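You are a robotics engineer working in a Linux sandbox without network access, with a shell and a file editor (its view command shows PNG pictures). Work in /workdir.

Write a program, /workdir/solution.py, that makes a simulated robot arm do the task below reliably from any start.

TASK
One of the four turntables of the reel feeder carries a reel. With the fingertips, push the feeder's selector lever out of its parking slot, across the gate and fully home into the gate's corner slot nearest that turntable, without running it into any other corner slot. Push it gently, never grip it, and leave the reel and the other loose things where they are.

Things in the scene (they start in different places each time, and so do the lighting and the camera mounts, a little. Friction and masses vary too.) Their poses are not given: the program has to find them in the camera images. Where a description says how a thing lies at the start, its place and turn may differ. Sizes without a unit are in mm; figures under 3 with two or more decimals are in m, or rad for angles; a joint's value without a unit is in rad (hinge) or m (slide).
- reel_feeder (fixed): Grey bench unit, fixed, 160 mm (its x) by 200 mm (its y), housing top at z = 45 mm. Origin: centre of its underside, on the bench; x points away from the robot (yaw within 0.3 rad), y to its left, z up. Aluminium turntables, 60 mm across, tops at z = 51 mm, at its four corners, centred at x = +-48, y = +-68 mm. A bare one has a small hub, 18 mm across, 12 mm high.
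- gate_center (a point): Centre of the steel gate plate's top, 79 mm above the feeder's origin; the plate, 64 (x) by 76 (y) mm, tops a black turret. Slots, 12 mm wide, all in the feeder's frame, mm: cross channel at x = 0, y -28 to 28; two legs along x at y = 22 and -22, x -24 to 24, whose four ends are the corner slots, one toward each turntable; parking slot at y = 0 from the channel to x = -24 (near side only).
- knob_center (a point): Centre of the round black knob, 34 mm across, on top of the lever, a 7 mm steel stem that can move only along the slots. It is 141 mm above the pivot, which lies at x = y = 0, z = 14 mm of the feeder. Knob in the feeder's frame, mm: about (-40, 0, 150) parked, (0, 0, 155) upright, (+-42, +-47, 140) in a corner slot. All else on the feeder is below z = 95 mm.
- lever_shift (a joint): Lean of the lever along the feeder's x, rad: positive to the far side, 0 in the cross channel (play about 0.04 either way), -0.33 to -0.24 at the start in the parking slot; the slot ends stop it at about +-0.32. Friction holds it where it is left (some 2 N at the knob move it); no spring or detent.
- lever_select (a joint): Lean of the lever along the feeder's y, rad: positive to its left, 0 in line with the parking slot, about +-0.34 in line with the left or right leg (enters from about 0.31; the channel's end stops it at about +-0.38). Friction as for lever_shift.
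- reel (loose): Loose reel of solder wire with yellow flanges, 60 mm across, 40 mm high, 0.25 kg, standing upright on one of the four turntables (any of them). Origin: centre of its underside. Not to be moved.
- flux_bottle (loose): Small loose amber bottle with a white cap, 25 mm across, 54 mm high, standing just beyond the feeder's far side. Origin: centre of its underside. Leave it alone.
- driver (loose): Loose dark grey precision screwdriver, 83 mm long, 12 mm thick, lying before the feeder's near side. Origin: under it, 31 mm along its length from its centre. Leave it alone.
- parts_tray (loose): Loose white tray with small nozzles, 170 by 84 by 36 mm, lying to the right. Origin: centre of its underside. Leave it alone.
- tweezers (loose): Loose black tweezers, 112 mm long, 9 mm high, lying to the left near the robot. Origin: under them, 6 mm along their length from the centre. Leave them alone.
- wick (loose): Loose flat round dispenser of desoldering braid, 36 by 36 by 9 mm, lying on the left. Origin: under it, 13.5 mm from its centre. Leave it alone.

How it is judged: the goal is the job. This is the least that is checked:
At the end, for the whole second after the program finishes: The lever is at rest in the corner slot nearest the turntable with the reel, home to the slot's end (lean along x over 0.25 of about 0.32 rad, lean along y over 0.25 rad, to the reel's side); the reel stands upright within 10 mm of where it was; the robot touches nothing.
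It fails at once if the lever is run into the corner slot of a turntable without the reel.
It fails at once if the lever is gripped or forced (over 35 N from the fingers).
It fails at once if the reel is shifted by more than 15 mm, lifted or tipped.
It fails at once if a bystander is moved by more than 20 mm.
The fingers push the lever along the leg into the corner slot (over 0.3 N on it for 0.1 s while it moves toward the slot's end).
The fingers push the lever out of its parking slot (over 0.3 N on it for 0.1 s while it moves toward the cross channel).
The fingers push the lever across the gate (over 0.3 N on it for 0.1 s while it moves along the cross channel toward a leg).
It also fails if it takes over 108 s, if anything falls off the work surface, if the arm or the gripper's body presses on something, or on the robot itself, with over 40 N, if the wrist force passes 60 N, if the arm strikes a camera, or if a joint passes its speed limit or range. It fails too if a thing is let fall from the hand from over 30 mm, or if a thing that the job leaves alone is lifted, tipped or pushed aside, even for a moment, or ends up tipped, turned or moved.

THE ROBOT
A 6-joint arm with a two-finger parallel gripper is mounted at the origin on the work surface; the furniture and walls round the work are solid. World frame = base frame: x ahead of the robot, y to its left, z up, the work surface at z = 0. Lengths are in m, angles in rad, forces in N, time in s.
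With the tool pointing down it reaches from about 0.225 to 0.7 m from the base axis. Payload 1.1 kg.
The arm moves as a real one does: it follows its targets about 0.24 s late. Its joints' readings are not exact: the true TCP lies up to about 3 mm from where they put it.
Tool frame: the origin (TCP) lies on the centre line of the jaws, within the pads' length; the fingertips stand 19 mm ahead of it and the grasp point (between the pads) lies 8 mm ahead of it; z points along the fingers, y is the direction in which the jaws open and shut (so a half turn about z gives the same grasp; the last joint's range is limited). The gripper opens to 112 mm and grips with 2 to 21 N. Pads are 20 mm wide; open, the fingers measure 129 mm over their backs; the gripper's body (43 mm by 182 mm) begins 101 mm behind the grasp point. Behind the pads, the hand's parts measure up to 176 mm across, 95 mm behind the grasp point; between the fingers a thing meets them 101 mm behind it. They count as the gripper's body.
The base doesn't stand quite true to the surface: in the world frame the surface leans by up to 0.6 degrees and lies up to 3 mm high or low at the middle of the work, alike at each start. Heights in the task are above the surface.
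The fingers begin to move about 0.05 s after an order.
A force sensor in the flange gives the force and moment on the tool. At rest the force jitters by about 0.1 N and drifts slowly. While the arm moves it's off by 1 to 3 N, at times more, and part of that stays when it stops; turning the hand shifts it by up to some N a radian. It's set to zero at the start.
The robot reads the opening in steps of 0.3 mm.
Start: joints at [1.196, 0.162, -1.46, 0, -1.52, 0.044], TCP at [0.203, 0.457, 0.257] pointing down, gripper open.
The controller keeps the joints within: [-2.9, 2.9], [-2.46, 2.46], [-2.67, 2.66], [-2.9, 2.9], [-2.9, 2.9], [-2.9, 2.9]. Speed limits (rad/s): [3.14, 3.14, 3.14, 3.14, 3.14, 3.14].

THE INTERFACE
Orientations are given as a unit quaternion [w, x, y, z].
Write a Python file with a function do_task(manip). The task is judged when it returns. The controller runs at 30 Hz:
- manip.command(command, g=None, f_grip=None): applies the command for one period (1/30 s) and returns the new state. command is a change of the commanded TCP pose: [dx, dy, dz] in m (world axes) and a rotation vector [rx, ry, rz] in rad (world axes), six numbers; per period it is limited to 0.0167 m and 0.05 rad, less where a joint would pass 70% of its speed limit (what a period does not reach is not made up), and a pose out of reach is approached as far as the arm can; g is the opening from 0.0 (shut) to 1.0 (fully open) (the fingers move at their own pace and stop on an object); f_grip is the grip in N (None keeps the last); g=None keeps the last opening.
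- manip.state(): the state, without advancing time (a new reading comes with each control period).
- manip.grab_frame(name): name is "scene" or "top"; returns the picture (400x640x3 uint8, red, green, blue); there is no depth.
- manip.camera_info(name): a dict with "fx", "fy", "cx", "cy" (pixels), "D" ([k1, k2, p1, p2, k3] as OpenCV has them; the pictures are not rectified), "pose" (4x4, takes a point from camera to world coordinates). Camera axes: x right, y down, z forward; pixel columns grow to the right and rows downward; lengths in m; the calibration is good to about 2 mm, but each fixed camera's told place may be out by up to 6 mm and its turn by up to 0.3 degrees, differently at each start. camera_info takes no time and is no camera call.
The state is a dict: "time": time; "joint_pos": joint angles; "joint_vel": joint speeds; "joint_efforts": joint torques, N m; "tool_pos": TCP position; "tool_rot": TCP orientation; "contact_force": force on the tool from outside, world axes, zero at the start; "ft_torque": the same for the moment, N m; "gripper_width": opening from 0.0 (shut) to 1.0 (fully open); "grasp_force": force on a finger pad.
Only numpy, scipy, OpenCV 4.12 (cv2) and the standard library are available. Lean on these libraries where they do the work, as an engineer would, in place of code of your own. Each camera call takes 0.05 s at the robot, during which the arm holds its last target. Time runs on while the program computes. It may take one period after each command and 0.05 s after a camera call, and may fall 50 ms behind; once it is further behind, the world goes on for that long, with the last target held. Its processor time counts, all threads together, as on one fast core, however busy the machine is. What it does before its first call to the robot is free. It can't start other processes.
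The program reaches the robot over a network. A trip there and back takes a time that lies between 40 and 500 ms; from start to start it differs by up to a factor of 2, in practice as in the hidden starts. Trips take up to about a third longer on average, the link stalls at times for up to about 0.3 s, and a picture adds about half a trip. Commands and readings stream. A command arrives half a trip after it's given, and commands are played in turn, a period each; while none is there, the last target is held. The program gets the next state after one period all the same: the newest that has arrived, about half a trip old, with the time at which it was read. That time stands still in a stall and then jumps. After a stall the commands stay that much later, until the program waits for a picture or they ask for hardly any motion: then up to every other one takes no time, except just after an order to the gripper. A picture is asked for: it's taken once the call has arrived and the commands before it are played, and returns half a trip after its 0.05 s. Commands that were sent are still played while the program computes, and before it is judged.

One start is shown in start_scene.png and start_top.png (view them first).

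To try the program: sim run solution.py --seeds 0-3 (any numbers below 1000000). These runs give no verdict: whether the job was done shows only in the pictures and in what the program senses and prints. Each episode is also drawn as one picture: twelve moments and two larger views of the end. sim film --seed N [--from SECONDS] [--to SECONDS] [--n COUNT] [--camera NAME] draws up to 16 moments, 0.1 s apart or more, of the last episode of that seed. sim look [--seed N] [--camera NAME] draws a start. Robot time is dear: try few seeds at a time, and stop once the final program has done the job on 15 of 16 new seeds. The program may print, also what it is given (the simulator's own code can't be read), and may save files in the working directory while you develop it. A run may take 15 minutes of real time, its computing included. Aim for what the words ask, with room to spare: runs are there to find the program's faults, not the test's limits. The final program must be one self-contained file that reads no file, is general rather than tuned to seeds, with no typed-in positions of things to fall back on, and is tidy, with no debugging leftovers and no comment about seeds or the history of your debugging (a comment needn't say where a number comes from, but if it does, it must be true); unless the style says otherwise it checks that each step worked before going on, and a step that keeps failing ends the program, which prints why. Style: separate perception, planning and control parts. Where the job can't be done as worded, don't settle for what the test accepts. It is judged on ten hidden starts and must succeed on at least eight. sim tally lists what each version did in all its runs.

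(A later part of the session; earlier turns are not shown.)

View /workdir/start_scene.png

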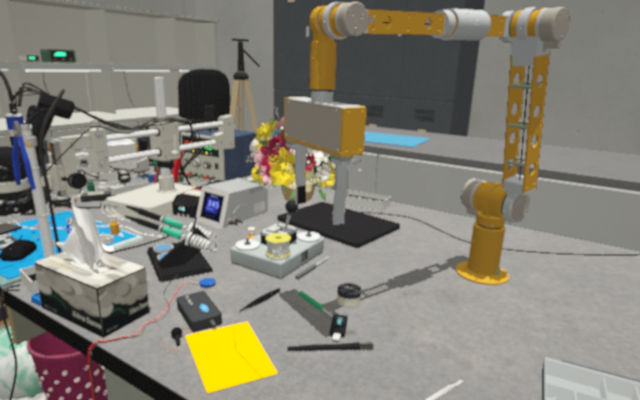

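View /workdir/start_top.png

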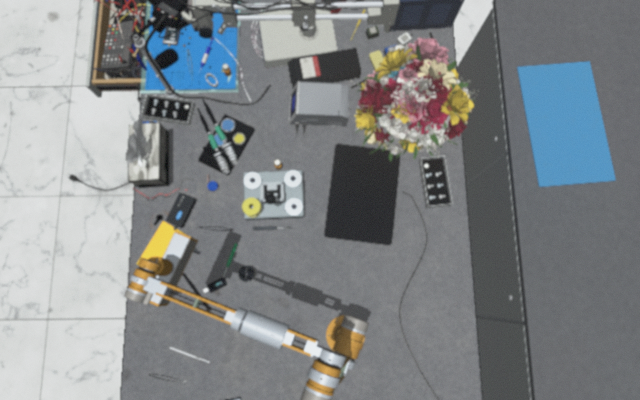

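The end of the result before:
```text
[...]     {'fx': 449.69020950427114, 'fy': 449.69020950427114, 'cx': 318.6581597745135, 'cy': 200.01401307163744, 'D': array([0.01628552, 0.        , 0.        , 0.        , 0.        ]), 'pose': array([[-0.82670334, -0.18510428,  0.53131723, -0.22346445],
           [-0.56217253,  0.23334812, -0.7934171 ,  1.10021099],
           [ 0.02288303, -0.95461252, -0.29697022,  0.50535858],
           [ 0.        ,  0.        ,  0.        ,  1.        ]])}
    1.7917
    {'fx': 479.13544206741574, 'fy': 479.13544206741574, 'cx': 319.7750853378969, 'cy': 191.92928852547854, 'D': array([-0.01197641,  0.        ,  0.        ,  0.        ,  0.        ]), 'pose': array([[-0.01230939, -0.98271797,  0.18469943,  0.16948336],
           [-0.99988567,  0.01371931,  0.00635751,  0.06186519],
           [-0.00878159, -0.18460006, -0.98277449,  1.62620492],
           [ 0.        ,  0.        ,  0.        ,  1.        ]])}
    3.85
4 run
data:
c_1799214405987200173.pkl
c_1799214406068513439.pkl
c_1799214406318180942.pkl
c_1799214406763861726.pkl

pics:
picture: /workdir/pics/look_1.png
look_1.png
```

```bash
cd /workdir; cat > v.py <<'E'
import pickle,glob,cv2,numpy as np
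rows=[]
def proj(i,P):
    T=np.linalg.inv(i['pose']);p=T[:3,:3]@P+T[:3,3];return i['fx']*p[0]/p[2]+i['cx'],i['fy']*p[1]/p[2]+i['cy']
for f in sorted(glob.glob('data/c_*.pkl')):
    d=pickle.load(open(f,'rb'));r=[]
    for n in('top','scene'):
        u,v=map(int,proj(d[n+'_info'],np.array([.47,.22,.07])))
        im=np.mean(d[n],0).astype(np.uint8)
        print(np.std(np.array(d[n],float),0).mean())
        r.append(cv2.resize(im[v-55:v+55,u-70:u+70,::-1],None,fx=5,fy=5,interpolation=cv2.INTER_CUBIC))
    rows.append(np.hstack(r))
cv2.imwrite('a.png',np.vstack(rows[:2]));cv2.imwrite('b.png',np.vstack(rows[2:4]))
E
python3 v.py
```

View /workdir/a.png

View /workdir/b.png

View /workdir/pics/look_1.png

```text
1.1073529341909505
0.4819006403121824
1.1056315481278725
0.441000069226952
1.1022373676983779
0.4576389472311459
1.117682806243753
0.46234491732799265
```

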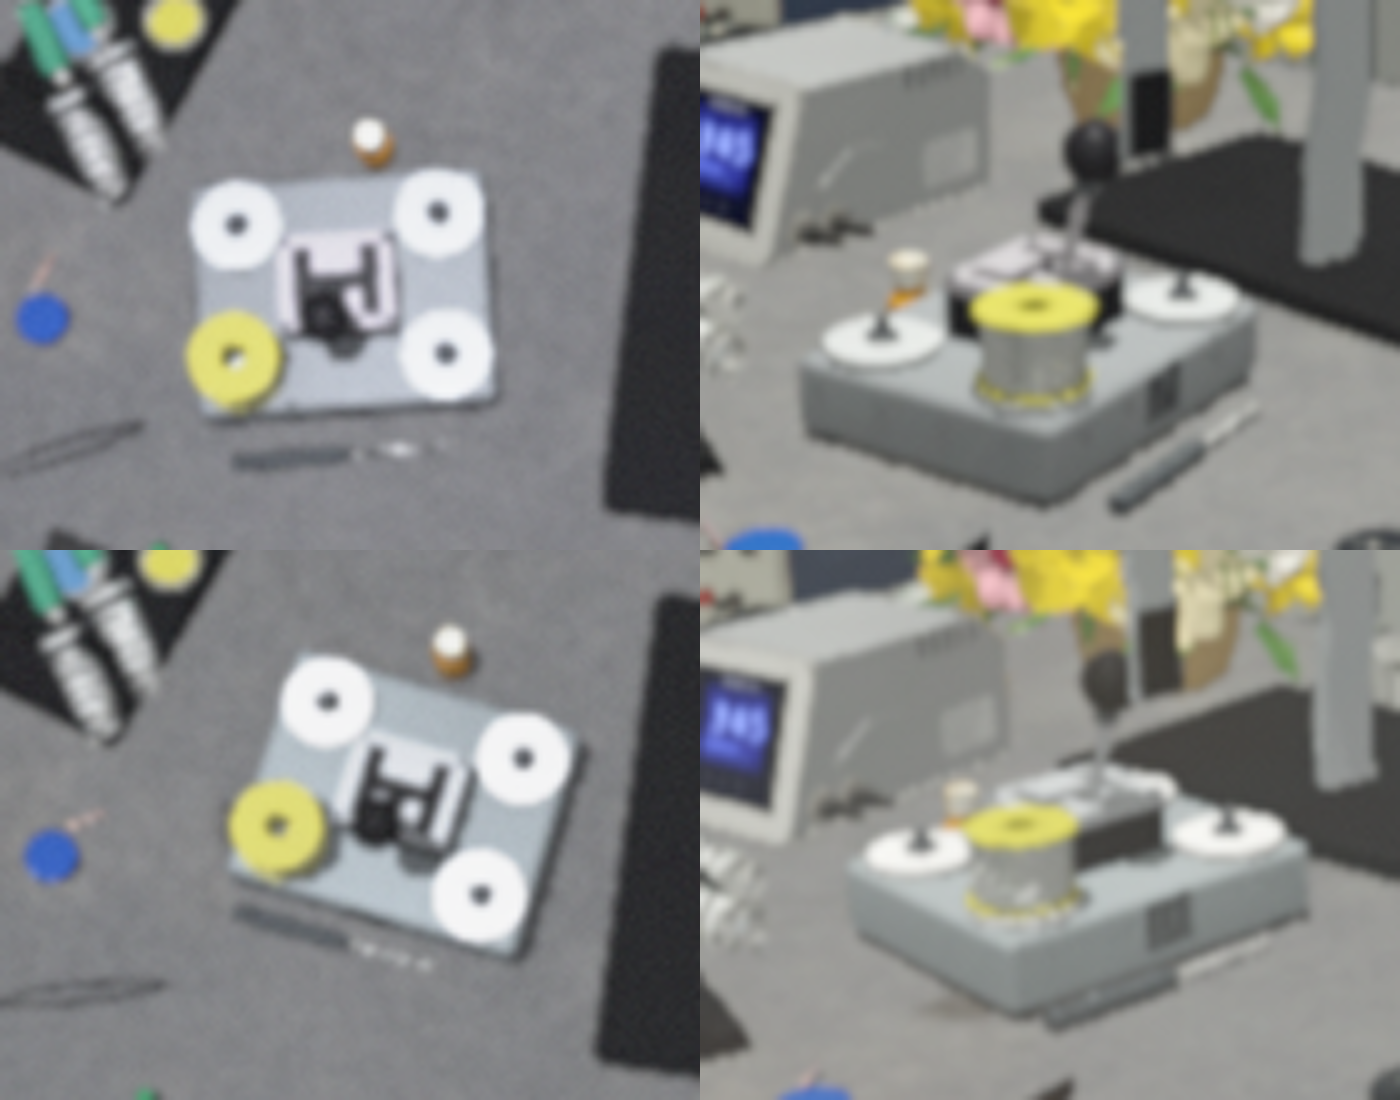

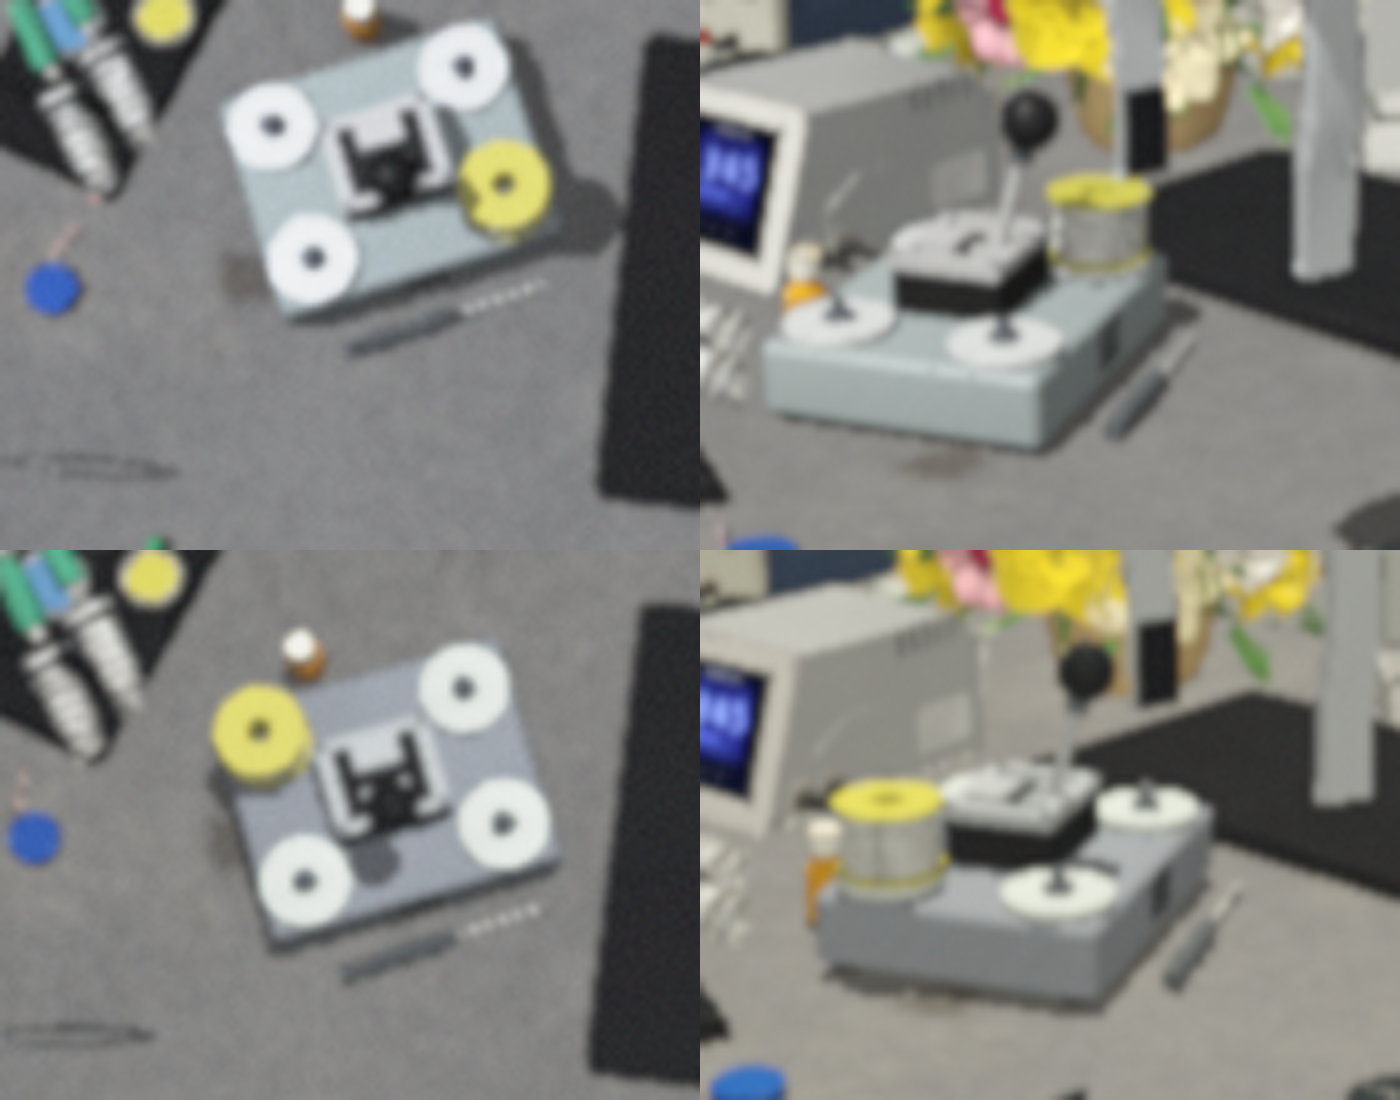

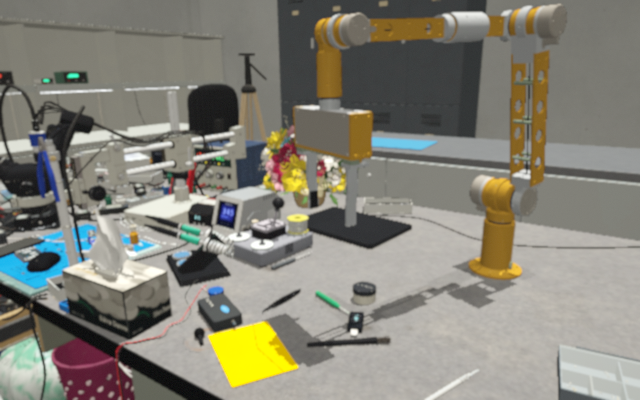

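```bash
cd /workdir; cat > perc.py <<'E'
from dataclasses import dataclass

import cv2
import numpy as np
from scipy import ndimage
from scipy.spatial.transform import Rotation

CORNERS = [(1, 1), (1, -1), (-1, 1), (-1, -1)]
TURNTABLE_XY = np.array([0.048, 0.068])
TURNTABLE_Z = 0.051
REEL_TOP_Z = 0.091
DISC_RADIUS = 0.030
HUB_RADIUS = 0.007
PIVOT_Z = 0.014
LEVER_LENGTH = 0.141
KNOB_RADIUS = 0.017

class StepFailed(Exception):
    pass

def planar_rotation(angle):
    c, s = np.cos(angle), np.sin(angle)
    return np.array([[c, -s], [s, c]])

def knob_position(shift, select):
    return np.array([0, 0, PIVOT_Z]) + LEVER_LENGTH * np.array(
        [np.cos(select) * np.sin(shift), np.sin(select), np.cos(select) * np.cos(shift)])

@dataclass
class Feeder:
    origin: np.ndarray
    yaw: float
    corner: tuple
    def to_world(self, p):
        return self.origin + Rotation.from_euler("z", self.yaw).apply(p)

CELL = 0.002
SEARCH_X = np.arange(0.10, 0.82, CELL)
SEARCH_Y = np.arange(-0.70, 0.70, CELL)

class View:
    def __init__(self, image, info):
        self.image = image.astype(np.float32)
        self.info = info
    def sample(self, points):
        info = self.info
        to_camera = np.linalg.inv(info["pose"])
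        K = np.array([[info["fx"], 0, info["cx"]], [0, info["fy"], info["cy"]], [0, 0, 1]])
        px, _ = cv2.projectPoints(points.reshape(-1, 3), cv2.Rodrigues(to_camera[:3, :3])[0], to_camera[:3, 3], K, np.asarray(info["D"], float))
        px = px.reshape(points.shape[:2] + (2,)).astype(np.float32)
        return cv2.remap(self.image, px, None, cv2.INTER_CUBIC, borderMode=cv2.BORDER_REPLICATE)
    def plan(self, z):
        x, y = np.meshgrid(SEARCH_X, SEARCH_Y, indexing="ij")
        return self.sample(np.dstack([x, y, np.full_like(x, z)]))

def ring_match(channel):
    n = round((DISC_RADIUS + 0.008) / CELL)
    r = CELL * np.hypot(*np.mgrid[-n:n + 1, -n:n + 1])
    ring = np.clip((DISC_RADIUS - r) / CELL + 0.5, 0, 1) * np.clip((r - HUB_RADIUS) / CELL + 0.5, 0, 1)
    ring = cv2.GaussianBlur(ring.astype(np.float32), (0, 0), 1.3)
    return np.pad(cv2.matchTemplate(np.ascontiguousarray(channel), ring, cv2.TM_CCOEFF_NORMED), n)

def peak_near(score, cell, reach=4):
    i, j = cell
    window = score[i - reach:i + reach + 1, j - reach:j + reach + 1]
    fine = ndimage.zoom(window, (2*reach*10+1)/(2*reach+1), order=3, mode="nearest")
    di, dj = np.array(np.unravel_index(fine.argmax(), fine.shape)) / 10 - reach
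    return np.array([SEARCH_X[i] + di * CELL, SEARCH_Y[j] + dj * CELL]), fine.max()

def find_feeder(view):
    bare = ring_match(view.plan(TURNTABLE_Z).min(axis=2))
    top = view.plan(REEL_TOP_Z)
    reel = ring_match(np.maximum(top[..., :2].min(axis=2) - top[..., 2], 0))
    best = (-np.inf,)
    for yaw in np.arange(-0.4, 0.41, 0.025):
        steps = {c: np.rint(planar_rotation(yaw) @ (TURNTABLE_XY * c) / CELL).astype(int) for c in CORNERS}
        at_bare = {c: np.roll(bare, -s, (0, 1)) for c, s in steps.items()}
        all_bare = sum(at_bare.values())
        for c in CORNERS:
            total = all_bare - at_bare[c] + np.roll(reel, -steps[c], (0, 1))
            cell = np.array(np.unravel_index(total.argmax(), total.shape))
            if total.max() > best[0]:
                best = (total.max(), c, {k: cell + s for k, s in steps.items()})
    _, corner, cells = best
    peaks = {c: peak_near(reel if c == corner else bare, cells[c]) for c in CORNERS}
    model = np.array([TURNTABLE_XY * c for c in CORNERS if c != corner])
    seen = np.array([peaks[c][0] for c in CORNERS if c != corner])
    m, s = model - model.mean(0), seen - seen.mean(0)
    yaw = np.arctan2(np.sum(m[:,0]*s[:,1]-m[:,1]*s[:,0]), np.sum(m * s))
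    origin = seen.mean(0) - planar_rotation(yaw) @ model.mean(0)
    misfit = np.abs(origin + model @ planar_rotation(yaw).T - seen).max()
    print(best[0], [round(float(p[1]),2) for p in peaks.values()], 'misfit',misfit, 'reel off', peaks[corner][0]-origin-planar_rotation(yaw)@(TURNTABLE_XY*corner))
    return Feeder(np.append(origin, 0), yaw, corner)
E
cat > t.py <<'E'
from perc import *
import pickle,glob,time
for f in sorted(glob.glob('data/c_*.pkl')):
    d=pickle.load(open(f,'rb'));t=time.time()
    print(find_feeder(View(d['top'][0],d['top_info'])),time.time()-t)
E
python3 t.py
```

```text
3.5317838 [0.86, 0.85, 0.99, 0.85] misfit 5.694106987319536e-05 reel off [-0.00108612 -0.00027688]
Feeder(origin=array([0.46617153, 0.22951922, 0.        ]), yaw=np.float64(0.04918848080983092), corner=(-1, 1)) 0.3545498847961426
3.5769768 [0.87, 0.9, 0.99, 0.87] misfit 0.00028043679111544595 reel off [-0.00126729 -0.00071613]
Feeder(origin=array([0.49511682, 0.18992903, 0.        ]), yaw=np.float64(-0.2938185472781644), corner=(-1, 1)) 0.27417564392089844
3.4601521 [0.88, 0.85, 0.84, 0.98] misfit 0.0004888744947209589 reel off [-0.00163022 -0.00236974]
Feeder(origin=array([0.55380756, 0.19944244, 0.        ]), yaw=np.float64(0.2820490204819223), corner=(-1, -1)) 0.2792208194732666
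3.676845 [0.98, 0.92, 0.91, 0.9] misfit 0.000362528914973792 reel off [-0.00172506 -0.00054668]
Feeder(origin=array([0.50558126, 0.20068667, 0.        ]), yaw=np.float64(0.2671835435254175), corner=(1, 1)) 0.27234673500061035
```

```bash
cd /workdir; cat > exp1.py <<'E'
import sys; sys.path.insert(0,'/workdir')
exec(open('/workdir/perc.py').read())
import pickle,time
DT=1/30
class Arm:
    def __init__(s,m):
        s.m=m; s.st=m.state(); s.pos=s.st['tool_pos'].copy(); s.rot=Rotation.from_quat(s.st['tool_rot'],scalar_first=True); s.log=[]; s.tag=''
    def step(s,dp=np.zeros(3),dr=np.zeros(3),**k):
        s.st=s.m.command(np.r_[dp,dr],**k); s.pos=s.pos+dp; s.rot=Rotation.from_rotvec(dr)*s.rot
        s.log.append(dict(s.st,cmd=s.pos.copy(),tag=s.tag))
    def wait(s,t,**k):
        for _ in range(int(t/DT)): s.step(**k)
    def move(s,p,rot=None,v=0.15):
        dp=p-s.pos; dr=np.zeros(3) if rot is None else (rot*s.rot.inv()).as_rotvec()
        n=int(max(np.linalg.norm(dp)/v,np.linalg.norm(dr)/0.8,0.3)*1.57/DT)
        for w in np.diff(0.5-0.5*np.cos(np.linspace(0,np.pi,n+1))): s.step(dp*w,dr*w)
def down(th): return Rotation.from_euler('xz',[np.pi,th])
def do_task(m):
    f=find_feeder(View(m.grab_frame('top'),m.camera_info('top'))); print(f)
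    a=Arm(m); pics=[]
    try:
        a.step(g=0.2,f_grip=4)
        half=0.2*.056+.0085
        a.move(f.to_world([-0.078-half,0,0.22]),down(f.yaw+np.pi/2))
        a.move(f.to_world([-0.078-half,0,0.158]),v=0.06); a.wait(1.5)
        print(a.pos-a.st['tool_pos'])
        def push(d,fast,maxd,tag):
            a.tag=tag
            d=f.to_world(d)-f.origin; F0=a.st['contact_force'].copy(); w0=a.st['gripper_width'];x=0
            while x<maxd:
                v=0.012 if x<fast else 0.002
                a.step(d*v*DT); x+=v*DT
                if -(a.st['contact_force']-F0)@d>7 or w0-a.st['gripper_width']>0.05: break
            print(tag,x,a.st['time']); a.wait(1.5); pics.append(m.grab_frame('scene'))
            a.move(a.pos-d*0.01,v=0.03); a.wait(1);a.tag=''
        push([1,0,0],0.052,0.082,'p1')
        a.move(a.pos+[0,0,0.05]); a.step(g=0,f_grip=4)
        a.move(f.to_world([0.005,-0.045,0.21]),down(f.yaw))
        a.move(f.to_world([0.005,-0.045,0.158]),v=0.06); a.wait(1.5)
        push([0,1,0],0.056,0.088,'p2')
    finally:
        pickle.dump((f.origin,f.yaw,a.log,pics),open('data/e1.pkl','wb'))
E
sim run exp1.py --seeds 0; cat > pl.py <<'E'
import pickle,numpy as np,sys
import matplotlib; matplotlib.use('Agg'); import matplotlib.pyplot as plt
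from scipy.spatial.transform import Rotation as R
o,yaw,log,pics=pickle.load(open(sys.argv[1],'rb'))
Ri=R.from_euler('z',-yaw)
t=np.arange(len(log))/30
g=lambda k:np.array([l[k] for l in log])
fig,ax=plt.subplots(5,1,figsize=(16,13),sharex=True)
ax[0].plot(t,Ri.apply(g('tool_pos')-o)*1e3);ax[0].plot(t,Ri.apply(g('cmd')-o)*1e3,':');ax[0].set_ylim(-110,200)
ax[1].plot(t,Ri.apply(g('contact_force')));ax[2].plot(t,g('gripper_width')*112);ax[2].plot(t,g('grasp_force'));ax[2].set_ylim(-1,30)
ax[3].plot(t,Ri.apply(g('cmd')-g('tool_pos'))*1e3);ax[3].set_ylim(-12,12)
ax[4].plot(t,Ri.apply(g('ft_torque')))
for a in ax:a.grid()
plt.tight_layout();plt.savefig('a.png')
E
python3 pl.py data/e1.pkl; ls pics
```

```text
seed 0: ran (48.11 s, 0.42 s of it while the program computed)
  peaks (forces smoothed over 0.04 s; joint_speed as a share of its limit): {'wrist_N': 9.61, 'joint_speed': 0.24}
  printed:
    3.5783303 [0.87, 0.9, 0.99, 0.87] misfit 0.0002660343406203358 reel off [-0.00133207 -0.00067097]
    Feeder(origin=array([0.49513302, 0.18986774, 0.        ]), yaw=np.float64(-0.2944335514487344), corner=(-1, 1))
    [-0.00241517 -0.00021671 -0.00300474]
    p1 0.06713333333333363 19.0667
    p2 0.0739333333333343 42.65
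seed 0 drawn, picture: /workdir/pics/film_5_0.png
1 run
film_5_0.png
look_1.png
Traceback (most recent call last):
  File "/workdir/pl.py", line 2, in <module>
    import matplotlib; matplotlib.use('Agg'); import matplotlib.pyplot as plt
    ^^^^^^^^^^^^^^^^^
ModuleNotFoundError: No module named 'matplotlib'
```

```bash
cd /workdir; cat > pl.py <<'E'
import pickle,numpy as np,sys,cv2
from scipy.spatial.transform import Rotation as R
o,yaw,log,pics=pickle.load(open(sys.argv[1],'rb'))
Ri=R.from_euler('z',-yaw)
t=np.arange(len(log))/30
g=lambda k:np.array([l[k] for l in log])
W,H=1600,260
def panel(Y,lo,hi,st,name):
    im=np.full((H,W,3),255,np.uint8)
    X=lambda t_:(40+t_/t[-1]*(W-50))
    fy=lambda y:H-5-(np.clip(y,lo,hi)-lo)/(hi-lo)*(H-10)
    for y in np.arange(lo,hi+1e-9,st):
        cv2.line(im,(40,int(fy(y))),(W,int(fy(y))),(220,)*3);cv2.putText(im,'%g'%round(y,3),(0,int(fy(y))+4),0,.4,(0,0,0))
    for x in np.arange(0,t[-1],5):
        cv2.line(im,(int(X(x)),0),(int(X(x)),H),(220,)*3);cv2.putText(im,'%g'%x,(int(X(x)),H-8),0,.4,(0,0,0))
    for y,c in zip(Y.T,[(0,0,255),(0,150,0),(255,0,0)]):
        cv2.polylines(im,[np.c_[X(t),fy(y)].astype(np.int32)],False,c)
    cv2.putText(im,name,(50,20),0,.6,(0,0,0));return im
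cv2.imwrite('a.png',np.vstack([panel(Ri.apply(g('tool_pos')-o)*1e3,-100,220,40,'pos'),panel(Ri.apply(g('contact_force')),-12,12,2,'F'),
 panel(np.c_[g('gripper_width')*112,g('grasp_force')],0,30,5,'w,grasp'),panel(Ri.apply(g('cmd')-g('tool_pos'))*1e3,-12,12,2,'cmd-pos')]))
if pics: cv2.imwrite('b.png',np.hstack([cv2.resize(p[130:290,200:350,::-1],None,fx=5,fy=5,interpolation=cv2.INTER_CUBIC) for p in pics]))
E
python3 pl.py data/e1.pkl
```

View /workdir/a.png

View /workdir/b.png

View /workdir/pics/film_5_0.png

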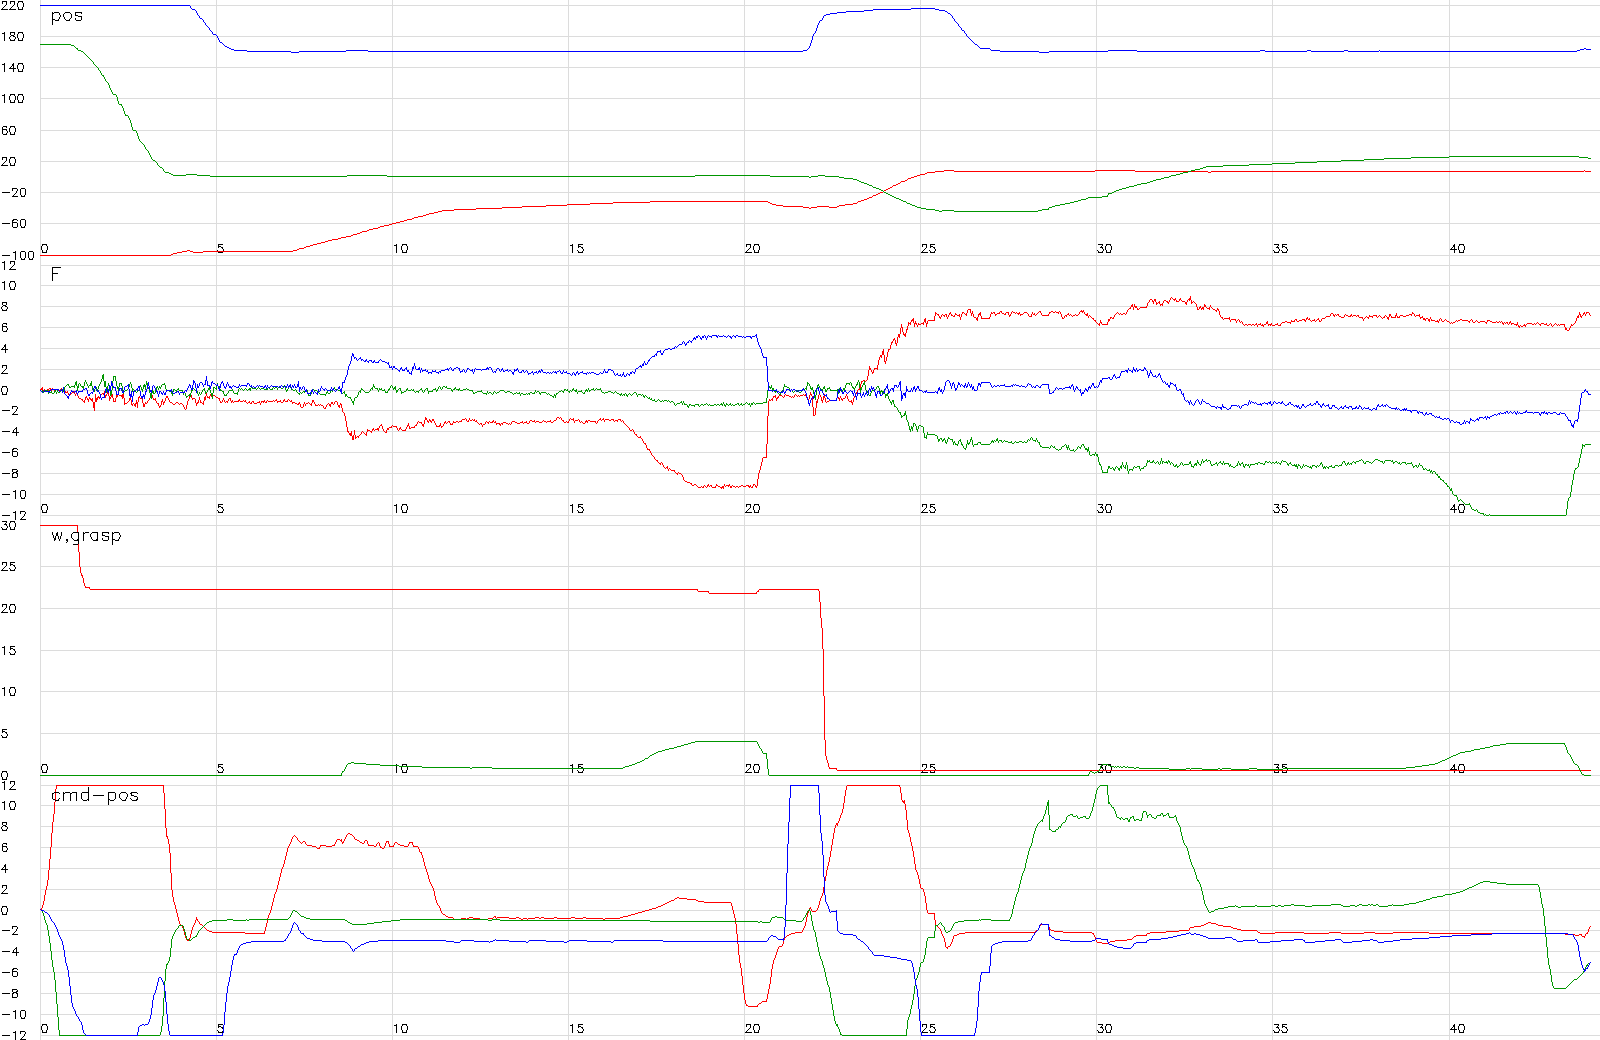

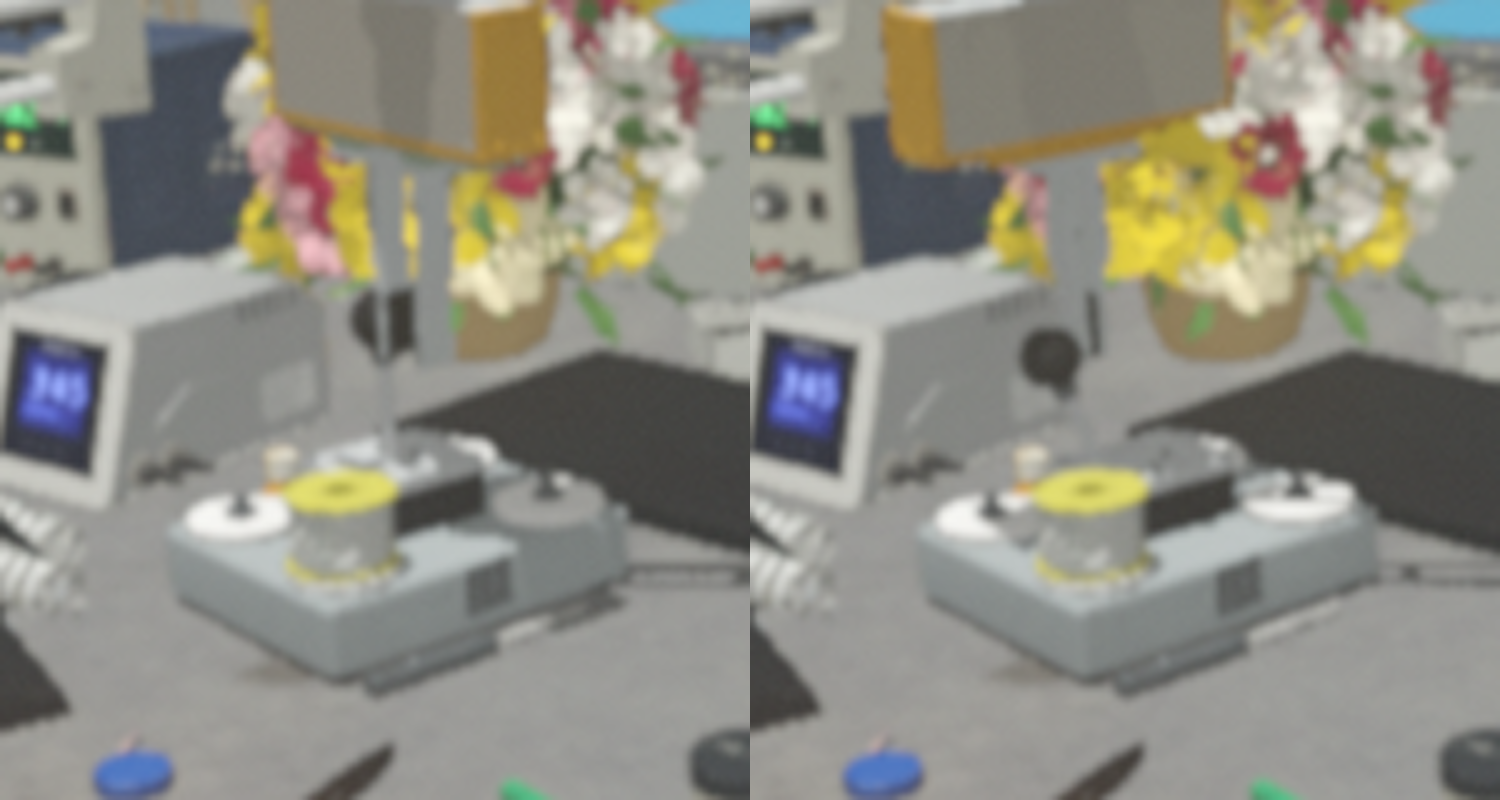

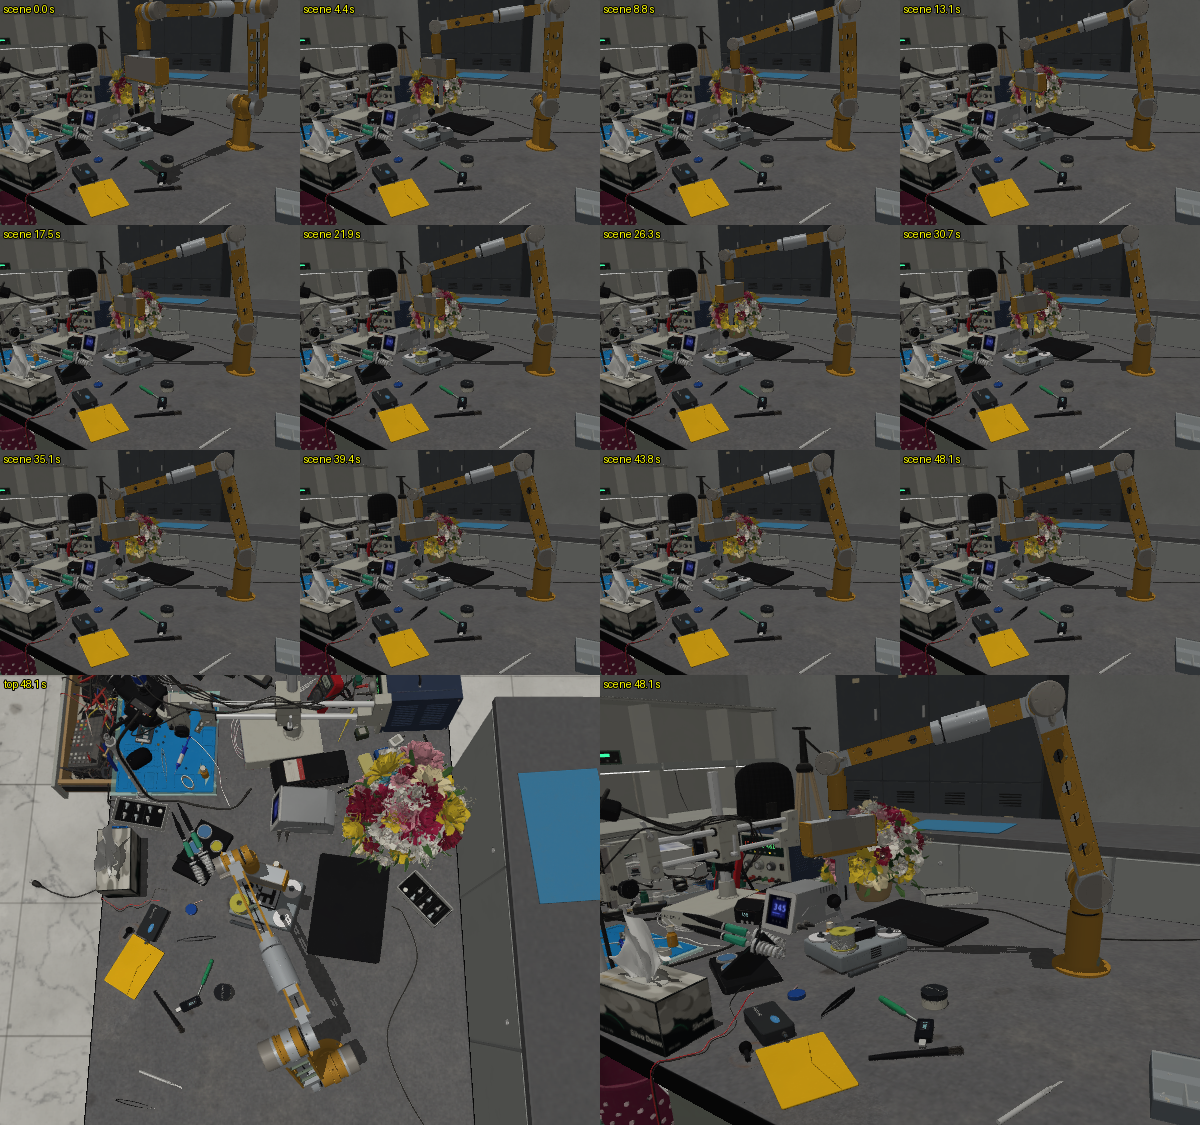

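```bash
cd /workdir; cat > solution.py <<'E'
"""Push the reel feeder's selector lever into the corner slot nearest the reel.

The top camera gives the feeder's pose, the turntable with the reel and the lever's lean.
The lever is then moved in three strokes (out of the parking slot, across the gate, along
the leg), each made with the back of one fingertip and ended by feeling the gate's stop.
Each stop also corrects the feeder's position for the next stroke. A last picture confirms
the result. Lengths are in m, angles in rad, forces in N, times in s.
"""
from dataclasses import dataclass, replace

import cv2
import numpy as np
from scipy import ndimage
from scipy.spatial.transform import Rotation


class StepFailed(Exception):
    """A step did not have the expected result."""


# ------------------------------------------------------------------ feeder model

CORNERS = ((1, 1), (1, -1), (-1, 1), (-1, -1))  # signs of x and y in the feeder's frame
TURNTABLE_XY = np.array([0.048, 0.068])
TURNTABLE_Z = 0.051
REEL_TOP_Z = 0.091
DISC_RADIUS = 0.030     # turntables and reel flanges alike
HUB_RADIUS = 0.007      # the dark middle of a disc, as it shows from above
PIVOT_Z = 0.014
LEVER_LENGTH = 0.141
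KNOB_RADIUS = 0.017
CHANNEL_WALL = 0.04     # shift with the stem at the cross channel's far wall
CHANNEL_END = 0.38      # select with the stem at the cross channel's end
LEG_LINE = 0.34         # select in line with a leg
LEG_END = 0.32          # shift with the stem at a corner slot's end
UP = np.array([0.0, 0.0, 1.0])


@dataclass(frozen=True)
class Feeder:
    origin: np.ndarray
    yaw: float
    corner: tuple       # the corner that carries the reel

    def turn(self, vectors):
        return Rotation.from_euler("z", self.yaw).apply(vectors)

    def to_world(self, points):
        return self.origin + self.turn(points)


def knob_position(shift, select):
    """Knob centre in the feeder's frame; the leans may be arrays of one shape."""
    lever = np.stack([np.cos(select) * np.sin(shift), np.sin(select),
                      np.cos(select) * np.cos(shift)], axis=-1)
    return PIVOT_Z * UP + LEVER_LENGTH * lever


# ------------------------------------------------------------------ perception

CELL = 0.002            # grid of the plan views, which cover the bench ahead of the robot
GRID_X = np.arange(0.10, 0.82, CELL)
GRID_Y = np.arange(-0.70, 0.70, CELL)
MIN_DISC_MATCH = 0.5
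MAX_MISFIT = 0.003
MAX_KNOB_BRIGHTNESS = 0.5   # as a share of the median over the lever's range


class TopView:
    """One picture from the top camera, with its calibration."""

    def __init__(self, manip):
        self.info = manip.camera_info("top")
        self.image = manip.grab_frame("top").astype(np.float32)

    def sample(self, image, points):
        """Values of the image at a 2-D array of world points."""
        info = self.info
        to_camera = np.linalg.inv(info["pose"])
        matrix = np.array([[info["fx"], 0, info["cx"]], [0, info["fy"], info["cy"]], [0, 0, 1]])
        pixels, _ = cv2.projectPoints(points.reshape(-1, 3), cv2.Rodrigues(to_camera[:3, :3])[0],
                                      to_camera[:3, 3], matrix, np.asarray(info["D"], float))
        pixels = pixels.reshape(*points.shape[:2], 2).astype(np.float32)
        return cv2.remap(image, pixels, None, cv2.INTER_CUBIC, borderMode=cv2.BORDER_REPLICATE)

    def plan_view(self, z):
        """The picture laid out on the grid, true to scale for things at height z."""
        x, y = np.meshgrid(GRID_X, GRID_Y, indexing="ij")
        return self.sample(self.image, np.dstack([x, y, np.full_like(x, z)]))

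    def pixels_per_metre(self, point):
        return self.info["fx"] / (np.linalg.inv(self.info["pose"]) @ np.append(point, 1))[2]


def disc_mask(radius, half_size):
    """Soft-edged disc in a square array; both sizes are in cells."""
    distance = np.hypot(*np.mgrid[-half_size:half_size + 1, -half_size:half_size + 1])
    return np.clip(radius - distance + 0.5, 0, 1).astype(np.float32)


def ring_match(plan):
    """Correlation of a plan view with a bright disc that has a dark hub."""
    half_size = round(DISC_RADIUS / CELL) + 4
    ring = disc_mask(DISC_RADIUS / CELL, half_size) - disc_mask(HUB_RADIUS / CELL, half_size)
    ring = cv2.GaussianBlur(ring, (0, 0), 1.3)
    return np.pad(cv2.matchTemplate(plan, ring, cv2.TM_CCOEFF_NORMED), half_size)


def refine_peak(match, cell):
    """World xy and height of the match's peak near a cell, to a tenth of a cell."""
    cells = np.mgrid[-4:4.01:0.1, -4:4.01:0.1].reshape(2, -1) + cell[:, None]
    values = ndimage.map_coordinates(match, cells)
    return np.array([GRID_X[0], GRID_Y[0]]) + CELL * cells[:, values.argmax()], values.max()


def search_layout(bare_match, reel_match):
    """Best layout of three bare turntables and one reel: the reel's corner, each disc's cell."""
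    best_score, best = -np.inf, None
    for yaw in np.arange(-0.4, 0.41, 0.025):
        turn = Rotation.from_euler("z", yaw).as_matrix()[:2, :2]
        offsets = {c: np.rint(turn @ (TURNTABLE_XY * c) / CELL).astype(int) for c in CORNERS}
        bare = {c: np.roll(bare_match, -offsets[c], (0, 1)) for c in CORNERS}
        all_bare = sum(bare.values())
        for corner in CORNERS:
            score = all_bare - bare[corner] + np.roll(reel_match, -offsets[corner], (0, 1))
            centre = np.unravel_index(score.argmax(), score.shape)
            if score[centre] > best_score:
                best_score, best = score[centre], (corner, {c: offsets[c] + centre for c in CORNERS})
    return best


def find_feeder(view):
    """The feeder's pose, fitted to its bare turntables, and the corner with the reel."""
    bare_match = ring_match(view.plan_view(TURNTABLE_Z).min(axis=2))
    plan = view.plan_view(REEL_TOP_Z)
    reel_match = ring_match(np.maximum(plan[..., :2].min(axis=2) - plan[..., 2], 0))  # yellowness
    corner, cells = search_layout(bare_match, reel_match)
    peaks = {c: refine_peak(reel_match if c == corner else bare_match, cells[c]) for c in CORNERS}
    weakest = min(height for _, height in peaks.values())

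    bare = [c for c in CORNERS if c != corner]
    model = np.array([[*(TURNTABLE_XY * c), 0] for c in bare])
    seen = np.array([[*peaks[c][0], 0] for c in bare])
    turn, misfit = Rotation.align_vectors(seen - seen.mean(axis=0), model - model.mean(axis=0))
    if weakest < MIN_DISC_MATCH or misfit > MAX_MISFIT:
        raise StepFailed(f"no feeder with one reel in view (match {weakest:.2f}, "
                         f"misfit {misfit * 1e3:.1f} mm)")
    return Feeder(seen.mean(axis=0) - turn.apply(model.mean(axis=0)), turn.as_rotvec()[2], corner)


def find_lever(view, feeder):
    """The leans (shift, select) that put the knob on the darkest knob-sized disc."""
    radius = KNOB_RADIUS * view.pixels_per_metre(feeder.to_world(knob_position(0.0, 0.0)))
    disc = disc_mask(radius, int(radius) + 1)
    brightness = cv2.filter2D(view.image.max(axis=2), -1, disc / disc.sum())
    shift, select = np.mgrid[-0.4:0.4:0.005, -0.45:0.45:0.005]
    knobs = feeder.to_world(knob_position(shift, select).reshape(-1, 3))
    values = view.sample(brightness, knobs.reshape(*shift.shape, 3))
    darkest = np.unravel_index(values.argmin(), values.shape)
    if values[darkest] > MAX_KNOB_BRIGHTNESS * np.median(values):
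        raise StepFailed("the knob is not in view")
    return shift[darkest], select[darkest]


# ------------------------------------------------------------------ planning

FULL_OPENING = 0.112
FINGER_THICKNESS = 0.0085
TCP_ABOVE_KNOB = 0.004  # the knob meets the finger 15 mm above its tip
HOVER_Z = 0.210         # TCP height at which the fingertips clear the knob
RUN_UP = 0.018          # gap between finger and knob before a stroke
SEEN_TOLERANCE = 0.016  # how far a stop may lie from where the camera puts it
FELT_TOLERANCE = 0.006  # the same, along an axis already corrected by touch
HOME_LEAN = 0.27        # least lean, as the camera sees it, of a lever that is home


@dataclass(frozen=True)
class Stroke:
    """One push, in the feeder's frame, that ends at a stop of the gate."""
    name: str
    direction: np.ndarray
    start: tuple        # leans (shift, select)
    stop: tuple
    tolerance: float

    @property
    def begin(self):
        return knob_position(*self.start) @ self.direction

    @property
    def end(self):
        return knob_position(*self.stop) @ self.direction

    def tcp(self, progress, opening):
        """Where the TCP goes to bring the knob to `progress` along the stroke's direction.

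        The finger follows the knob's arc and rises as the knob turns, so that the knob
        rolls on it and is not dragged. Outside the stroke the path runs on straight.
        """
        leans = np.linspace(self.start, self.stop, 20)
        path = knob_position(*leans.T)
        path[:, 2] += TCP_ABOVE_KNOB + KNOB_RADIUS * np.linalg.norm(leans - leans[0], axis=1)
        point = np.array([np.interp(progress, path @ self.direction, axis) for axis in path.T])
        return point + self.direction * (progress - point @ self.direction - standoff(opening))


def standoff(opening):
    """Distance from the TCP to the centre of a knob that touches a finger's back."""
    return opening * FULL_OPENING / 2 + FINGER_THICKNESS + KNOB_RADIUS


def hand_rotation(feeder, stroke):
    """Fingers down, with a finger's back facing along the stroke."""
    along_x = stroke.direction[0] != 0
    return Rotation.from_euler("xz", [np.pi, feeder.yaw + (np.pi / 2 if along_x else 0)])


def is_home(lever, corner):
    return bool(np.all(np.multiply(lever, corner) > HOME_LEAN))


def plan_strokes(lever, corner):
    """The strokes that take the lever from its present leans into the corner slot."""
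    shift, select = lever
    far, left = corner
    channel_end = (CHANNEL_WALL, left * CHANNEL_END)
    out = Stroke("out of the parking slot", np.array([1.0, 0, 0]),
                 (min(shift, -CHANNEL_WALL), 0.0), (CHANNEL_WALL, 0.0), SEEN_TOLERANCE)
    across = Stroke("across the gate", np.array([0, left, 0.0]),
                    (CHANNEL_WALL, 0.0), channel_end, SEEN_TOLERANCE)
    leg = Stroke("along the leg", np.array([far, 0, 0.0]),
                 channel_end, (far * LEG_END, left * LEG_LINE), FELT_TOLERANCE)
    if abs(select) < 0.12:
        return [out, across, leg]
    if select * left > 0 and abs(shift) < 0.12:
        return [across, leg]
    if select * left > 0.25 and shift * far > 0:
        return [leg]
    raise StepFailed(f"the lever is off its route (shift {shift:.2f}, select {select:.2f})")


# ------------------------------------------------------------------ control

PERIOD = 1 / 30
OPENING = 0.2           # part open, so that the pushing finger has room to give way
GRIP = 4.0              # the finger gives way under a push of about twice this
TRAVEL_SPEED = 0.25     # peak speeds
NEAR_SPEED = 0.08
TURN_SPEED = 1.2
PUSH_SPEED = 0.012
CREEP_SPEED = 0.003     # wherever the stop may be
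PAD_TOUCH = 0.3         # the pad reading is about half the push on a single finger
PAD_STOP = 2.8
WRIST_STOP = 10.0
OVERRUN = 0.006         # how far the commanded position leads at a stop (lag and give)
BACK_OFF = 0.014


class Arm:
    """Cartesian motion on top of the incremental command interface."""

    def __init__(self, manip):
        self.manip = manip
        self.state = manip.state()
        self._anchor()

    def _anchor(self):
        self.position = np.array(self.state["tool_pos"])
        self.rotation = Rotation.from_quat(self.state["tool_rot"], scalar_first=True)

    def step(self, position, turn=(0.0, 0.0, 0.0)):
        self.state = self.manip.command(np.r_[position - self.position, turn],
                                        g=OPENING, f_grip=GRIP)
        self.position = position
        self.rotation = Rotation.from_rotvec(turn) * self.rotation

    def move(self, position, speed, rotation=None):
        """Straight move with a smooth start and stop."""
        start, travel = self.position, position - self.position
        turn = np.zeros(3) if rotation is None else (rotation * self.rotation.inv()).as_rotvec()
        duration = np.pi / 2 * max(np.linalg.norm(travel) / speed,
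                                   np.linalg.norm(turn) / TURN_SPEED, 0.2)
        shares = (1 - np.cos(np.linspace(0, np.pi, int(duration / PERIOD) + 2))) / 2
        for share, increment in zip(shares[1:], np.diff(shares)):
            self.step(start + share * travel, increment * turn)

    def settle(self):
        """Wait for the arm to come to rest at its target, then count on from its readings."""
        rest = self.state
        for _ in range(round(4.0 / PERIOD)):
            self.step(self.position)
            if np.linalg.norm(self.state["tool_pos"] - rest["tool_pos"]) > 0.0003:
                rest = self.state
            elif (self.state["time"] - rest["time"] > 0.25
                  and np.linalg.norm(self.state["tool_pos"] - self.position) < 0.008):
                self._anchor()
                return
        raise StepFailed("the arm did not come to rest at its target")

    def rise(self):
        self.move(np.append(self.position[:2], max(self.position[2], HOVER_Z)), NEAR_SPEED)


def approach(arm, feeder, stroke):
    """Bring the fingers down behind the knob."""
    start = feeder.to_world(stroke.tcp(stroke.begin - RUN_UP, OPENING))
    arm.move(np.append(start[:2], HOVER_Z), TRAVEL_SPEED, hand_rotation(feeder, stroke))
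    arm.settle()
    if arm.state["grasp_force"] > PAD_TOUCH or abs(arm.state["gripper_width"] - OPENING) > 0.03:
        raise StepFailed("the fingers are not free at their pushing width")
    arm.move(start, NEAR_SPEED, hand_rotation(feeder, stroke))
    arm.settle()
    if arm.state["grasp_force"] > PAD_TOUCH:
        raise StepFailed(f"the fingers met something before the push {stroke.name}")


def push_to_stop(arm, feeder, stroke):
    """Push until the lever resists; returns how far beyond the expected stop that was."""
    direction = feeder.turn(stroke.direction)
    unloaded = np.array(arm.state["contact_force"])
    progress = stroke.begin - RUN_UP
    loaded_periods = 0
    while progress < stroke.end + stroke.tolerance + OVERRUN:
        near_stop = progress > stroke.end - stroke.tolerance
        progress += PERIOD * (CREEP_SPEED if near_stop else PUSH_SPEED)
        arm.step(feeder.to_world(stroke.tcp(progress, OPENING)))
        state = arm.state
        loaded = (state["grasp_force"] > PAD_STOP
                  or np.linalg.norm(state["contact_force"] - unloaded) > WRIST_STOP)
        loaded_periods = loaded_periods + 1 if loaded else 0
        if loaded_periods == 3:
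            knob = (state["tool_pos"] - feeder.origin) @ direction + standoff(state["gripper_width"])
            return knob - stroke.end
    return None


def run_stroke(arm, feeder, stroke):
    """Make one stroke; returns the feeder with its position corrected by the stop felt."""
    approach(arm, feeder, stroke)
    error = push_to_stop(arm, feeder, stroke)
    direction = feeder.turn(stroke.direction)
    arm.move(arm.position - BACK_OFF * direction, NEAR_SPEED / 2)
    arm.rise()
    if error is None:
        raise StepFailed(f"no stop felt in the push {stroke.name}")
    if abs(error) > stroke.tolerance:
        raise StepFailed(f"the push {stroke.name} stopped {error * 1e3:+.0f} mm from its end")
    print(f"Pushed {stroke.name}; stop felt {error * 1e3:+.1f} mm from where it was expected.")
    return replace(feeder, origin=feeder.origin + error * direction)


# ------------------------------------------------------------------ task

ATTEMPTS = 3
LAST_STROKE_START = 82.0    # leaves time for the stroke, the retreat and the last look


def look(manip, find, *args):
    """Run a finder on a new picture, with more pictures if it fails."""
    for _ in range(ATTEMPTS - 1):
        try:
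            return find(TopView(manip), *args)
        except StepFailed as failure:
            print(f"Looking again: {failure}.")
    return find(TopView(manip), *args)


def select_reel(manip):
    arm = Arm(manip)
    clear_position, clear_rotation = arm.position, arm.rotation  # out of the camera's way
    seen = look(manip, find_feeder)
    lever = look(manip, find_lever, seen)
    print(f"Feeder at {seen.origin[:2].round(3)}, yaw {seen.yaw:.2f}; reel at corner {seen.corner}.")

    felt = seen
    for _ in range(ATTEMPTS):
        strokes = plan_strokes(lever, seen.corner)
        stops_felt = 0
        try:
            for stroke in strokes:
                if arm.state["time"] > LAST_STROKE_START:
                    break
                felt = run_stroke(arm, felt, stroke)
                stops_felt += 1
        except StepFailed as failure:
            print(f"Stroke failed: {failure}.")
            arm.rise()
        arm.move(clear_position, TRAVEL_SPEED, clear_rotation)
        arm.settle()
        lever = look(manip, find_lever, seen)
        print(f"Lever seen at shift {lever[0]:.2f}, select {lever[1]:.2f}.")
        if stops_felt == len(strokes) and is_home(lever, seen.corner):
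            return
        if arm.state["time"] > LAST_STROKE_START:
            raise StepFailed("no time is left for another stroke")
    raise StepFailed(f"the lever is not confirmed home after {ATTEMPTS} attempts")


def do_task(manip):
    try:
        select_reel(manip)
        print("Done: the lever is home in the reel's corner slot.")
    except StepFailed as failure:
        print(f"Giving up: {failure}.")
E
cat > dev.py <<'E'
import pickle,time,numpy as np
S={}
import sys,types
mod=types.ModuleType('sol');sys.modules['sol']=mod
exec(open('/workdir/solution.py').read(),mod.__dict__)
class P:
    def __init__(s,m): s.m=m;s.log=[];s.pics=[];s.cmd=m.state()['tool_pos'].copy()
    def command(s,c,**k):
        st=s.m.command(c,**k);s.cmd=s.cmd+c[:3];s.log.append(dict(st,cmd=s.cmd));return st
    def state(s): return s.m.state()
    def camera_info(s,n): return s.m.camera_info(n)
    def grab_frame(s,n):
        i=s.m.grab_frame(n);s.pics.append(i);return i
def do_task(m):
    p=P(m)
    try: mod.do_task(p)
    finally:
        n='data/r_%d.pkl'%time.time_ns();print(n,'max pad',max(l['grasp_force'] for l in p.log))
        pickle.dump((p.log,p.pics,m.camera_info('top')),open(n,'wb'))
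E
cat > t.py <<'E'
from solution import *
import pickle,glob,time
class M:
    def __init__(s,i,im): s.i=i;s.im=im
    def camera_info(s,n): return s.i
    def grab_frame(s,n): return s.im
if __name__=='__main__':
  for f in sorted(glob.glob('data/c_*.pkl')):
    d=pickle.load(open(f,'rb'));t=time.time()
    v=TopView(M(d['top_info'],d['top'][0]));fe=find_feeder(v)
    print(fe,find_lever(v,fe),time.time()-t)
  for s in plan_strokes((-.3,0),(-1,1)):
    print(s.name,[ (s.tcp(p,.2)*1e3).round(1) for p in np.linspace(s.begin-RUN_UP,s.end+.01,6)])
E
python3 t.py
```

```text
Feeder(origin=array([0.46617153, 0.22951922, 0.        ]), yaw=np.float64(0.04918848080983065), corner=(-1, 1)) (np.float64(-0.255), np.float64(0.010000000000000009)) 0.4689474105834961
Feeder(origin=array([0.49513302, 0.18986774, 0.        ]), yaw=np.float64(-0.2944335514487343), corner=(-1, 1)) (np.float64(-0.255), np.float64(-0.015000000000000013)) 0.33768796920776367
Feeder(origin=array([0.55380756, 0.19944244, 0.        ]), yaw=np.float64(0.2820490204819228), corner=(-1, -1)) (np.float64(-0.26), np.float64(-0.020000000000000018)) 0.35120558738708496
Feeder(origin=array([0.50558126, 0.20068667, 0.        ]), yaw=np.float64(0.26718354352541773), corner=(1, 1)) (np.float64(-0.265), np.float64(-0.015000000000000013)) 0.3333573341369629
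out of the parking slot [array([-96.4,   0. , 152.7]), array([-81.3,   0. , 152.7]), array([-66.2,   0. , 157.4]), array([-51.2,   0. , 161.6]), array([-36.1,   0. , 164.2]), array([-21.1,   0. , 164.7])]
across the gate [array([  5.6, -54.7, 158.9]), array([  5.6, -38.6, 158.9]), array([  5.6, -22.6, 159.9]), array([  5.5,  -6.5, 159.3]), array([  5.3,   9.5, 156.8]), array([  5.2,  25.6, 155.3])]
along the leg [array([ 59.9,  52.3, 148.8]), array([ 44.9,  52.3, 148.8]), array([ 29.9,  51. , 150.9]), array([ 14.9,  49.3, 151.8]), array([-1.00e-01,  4.76e+01,  1.51e+02]), array([-15.1,  47. , 150.3])]
```

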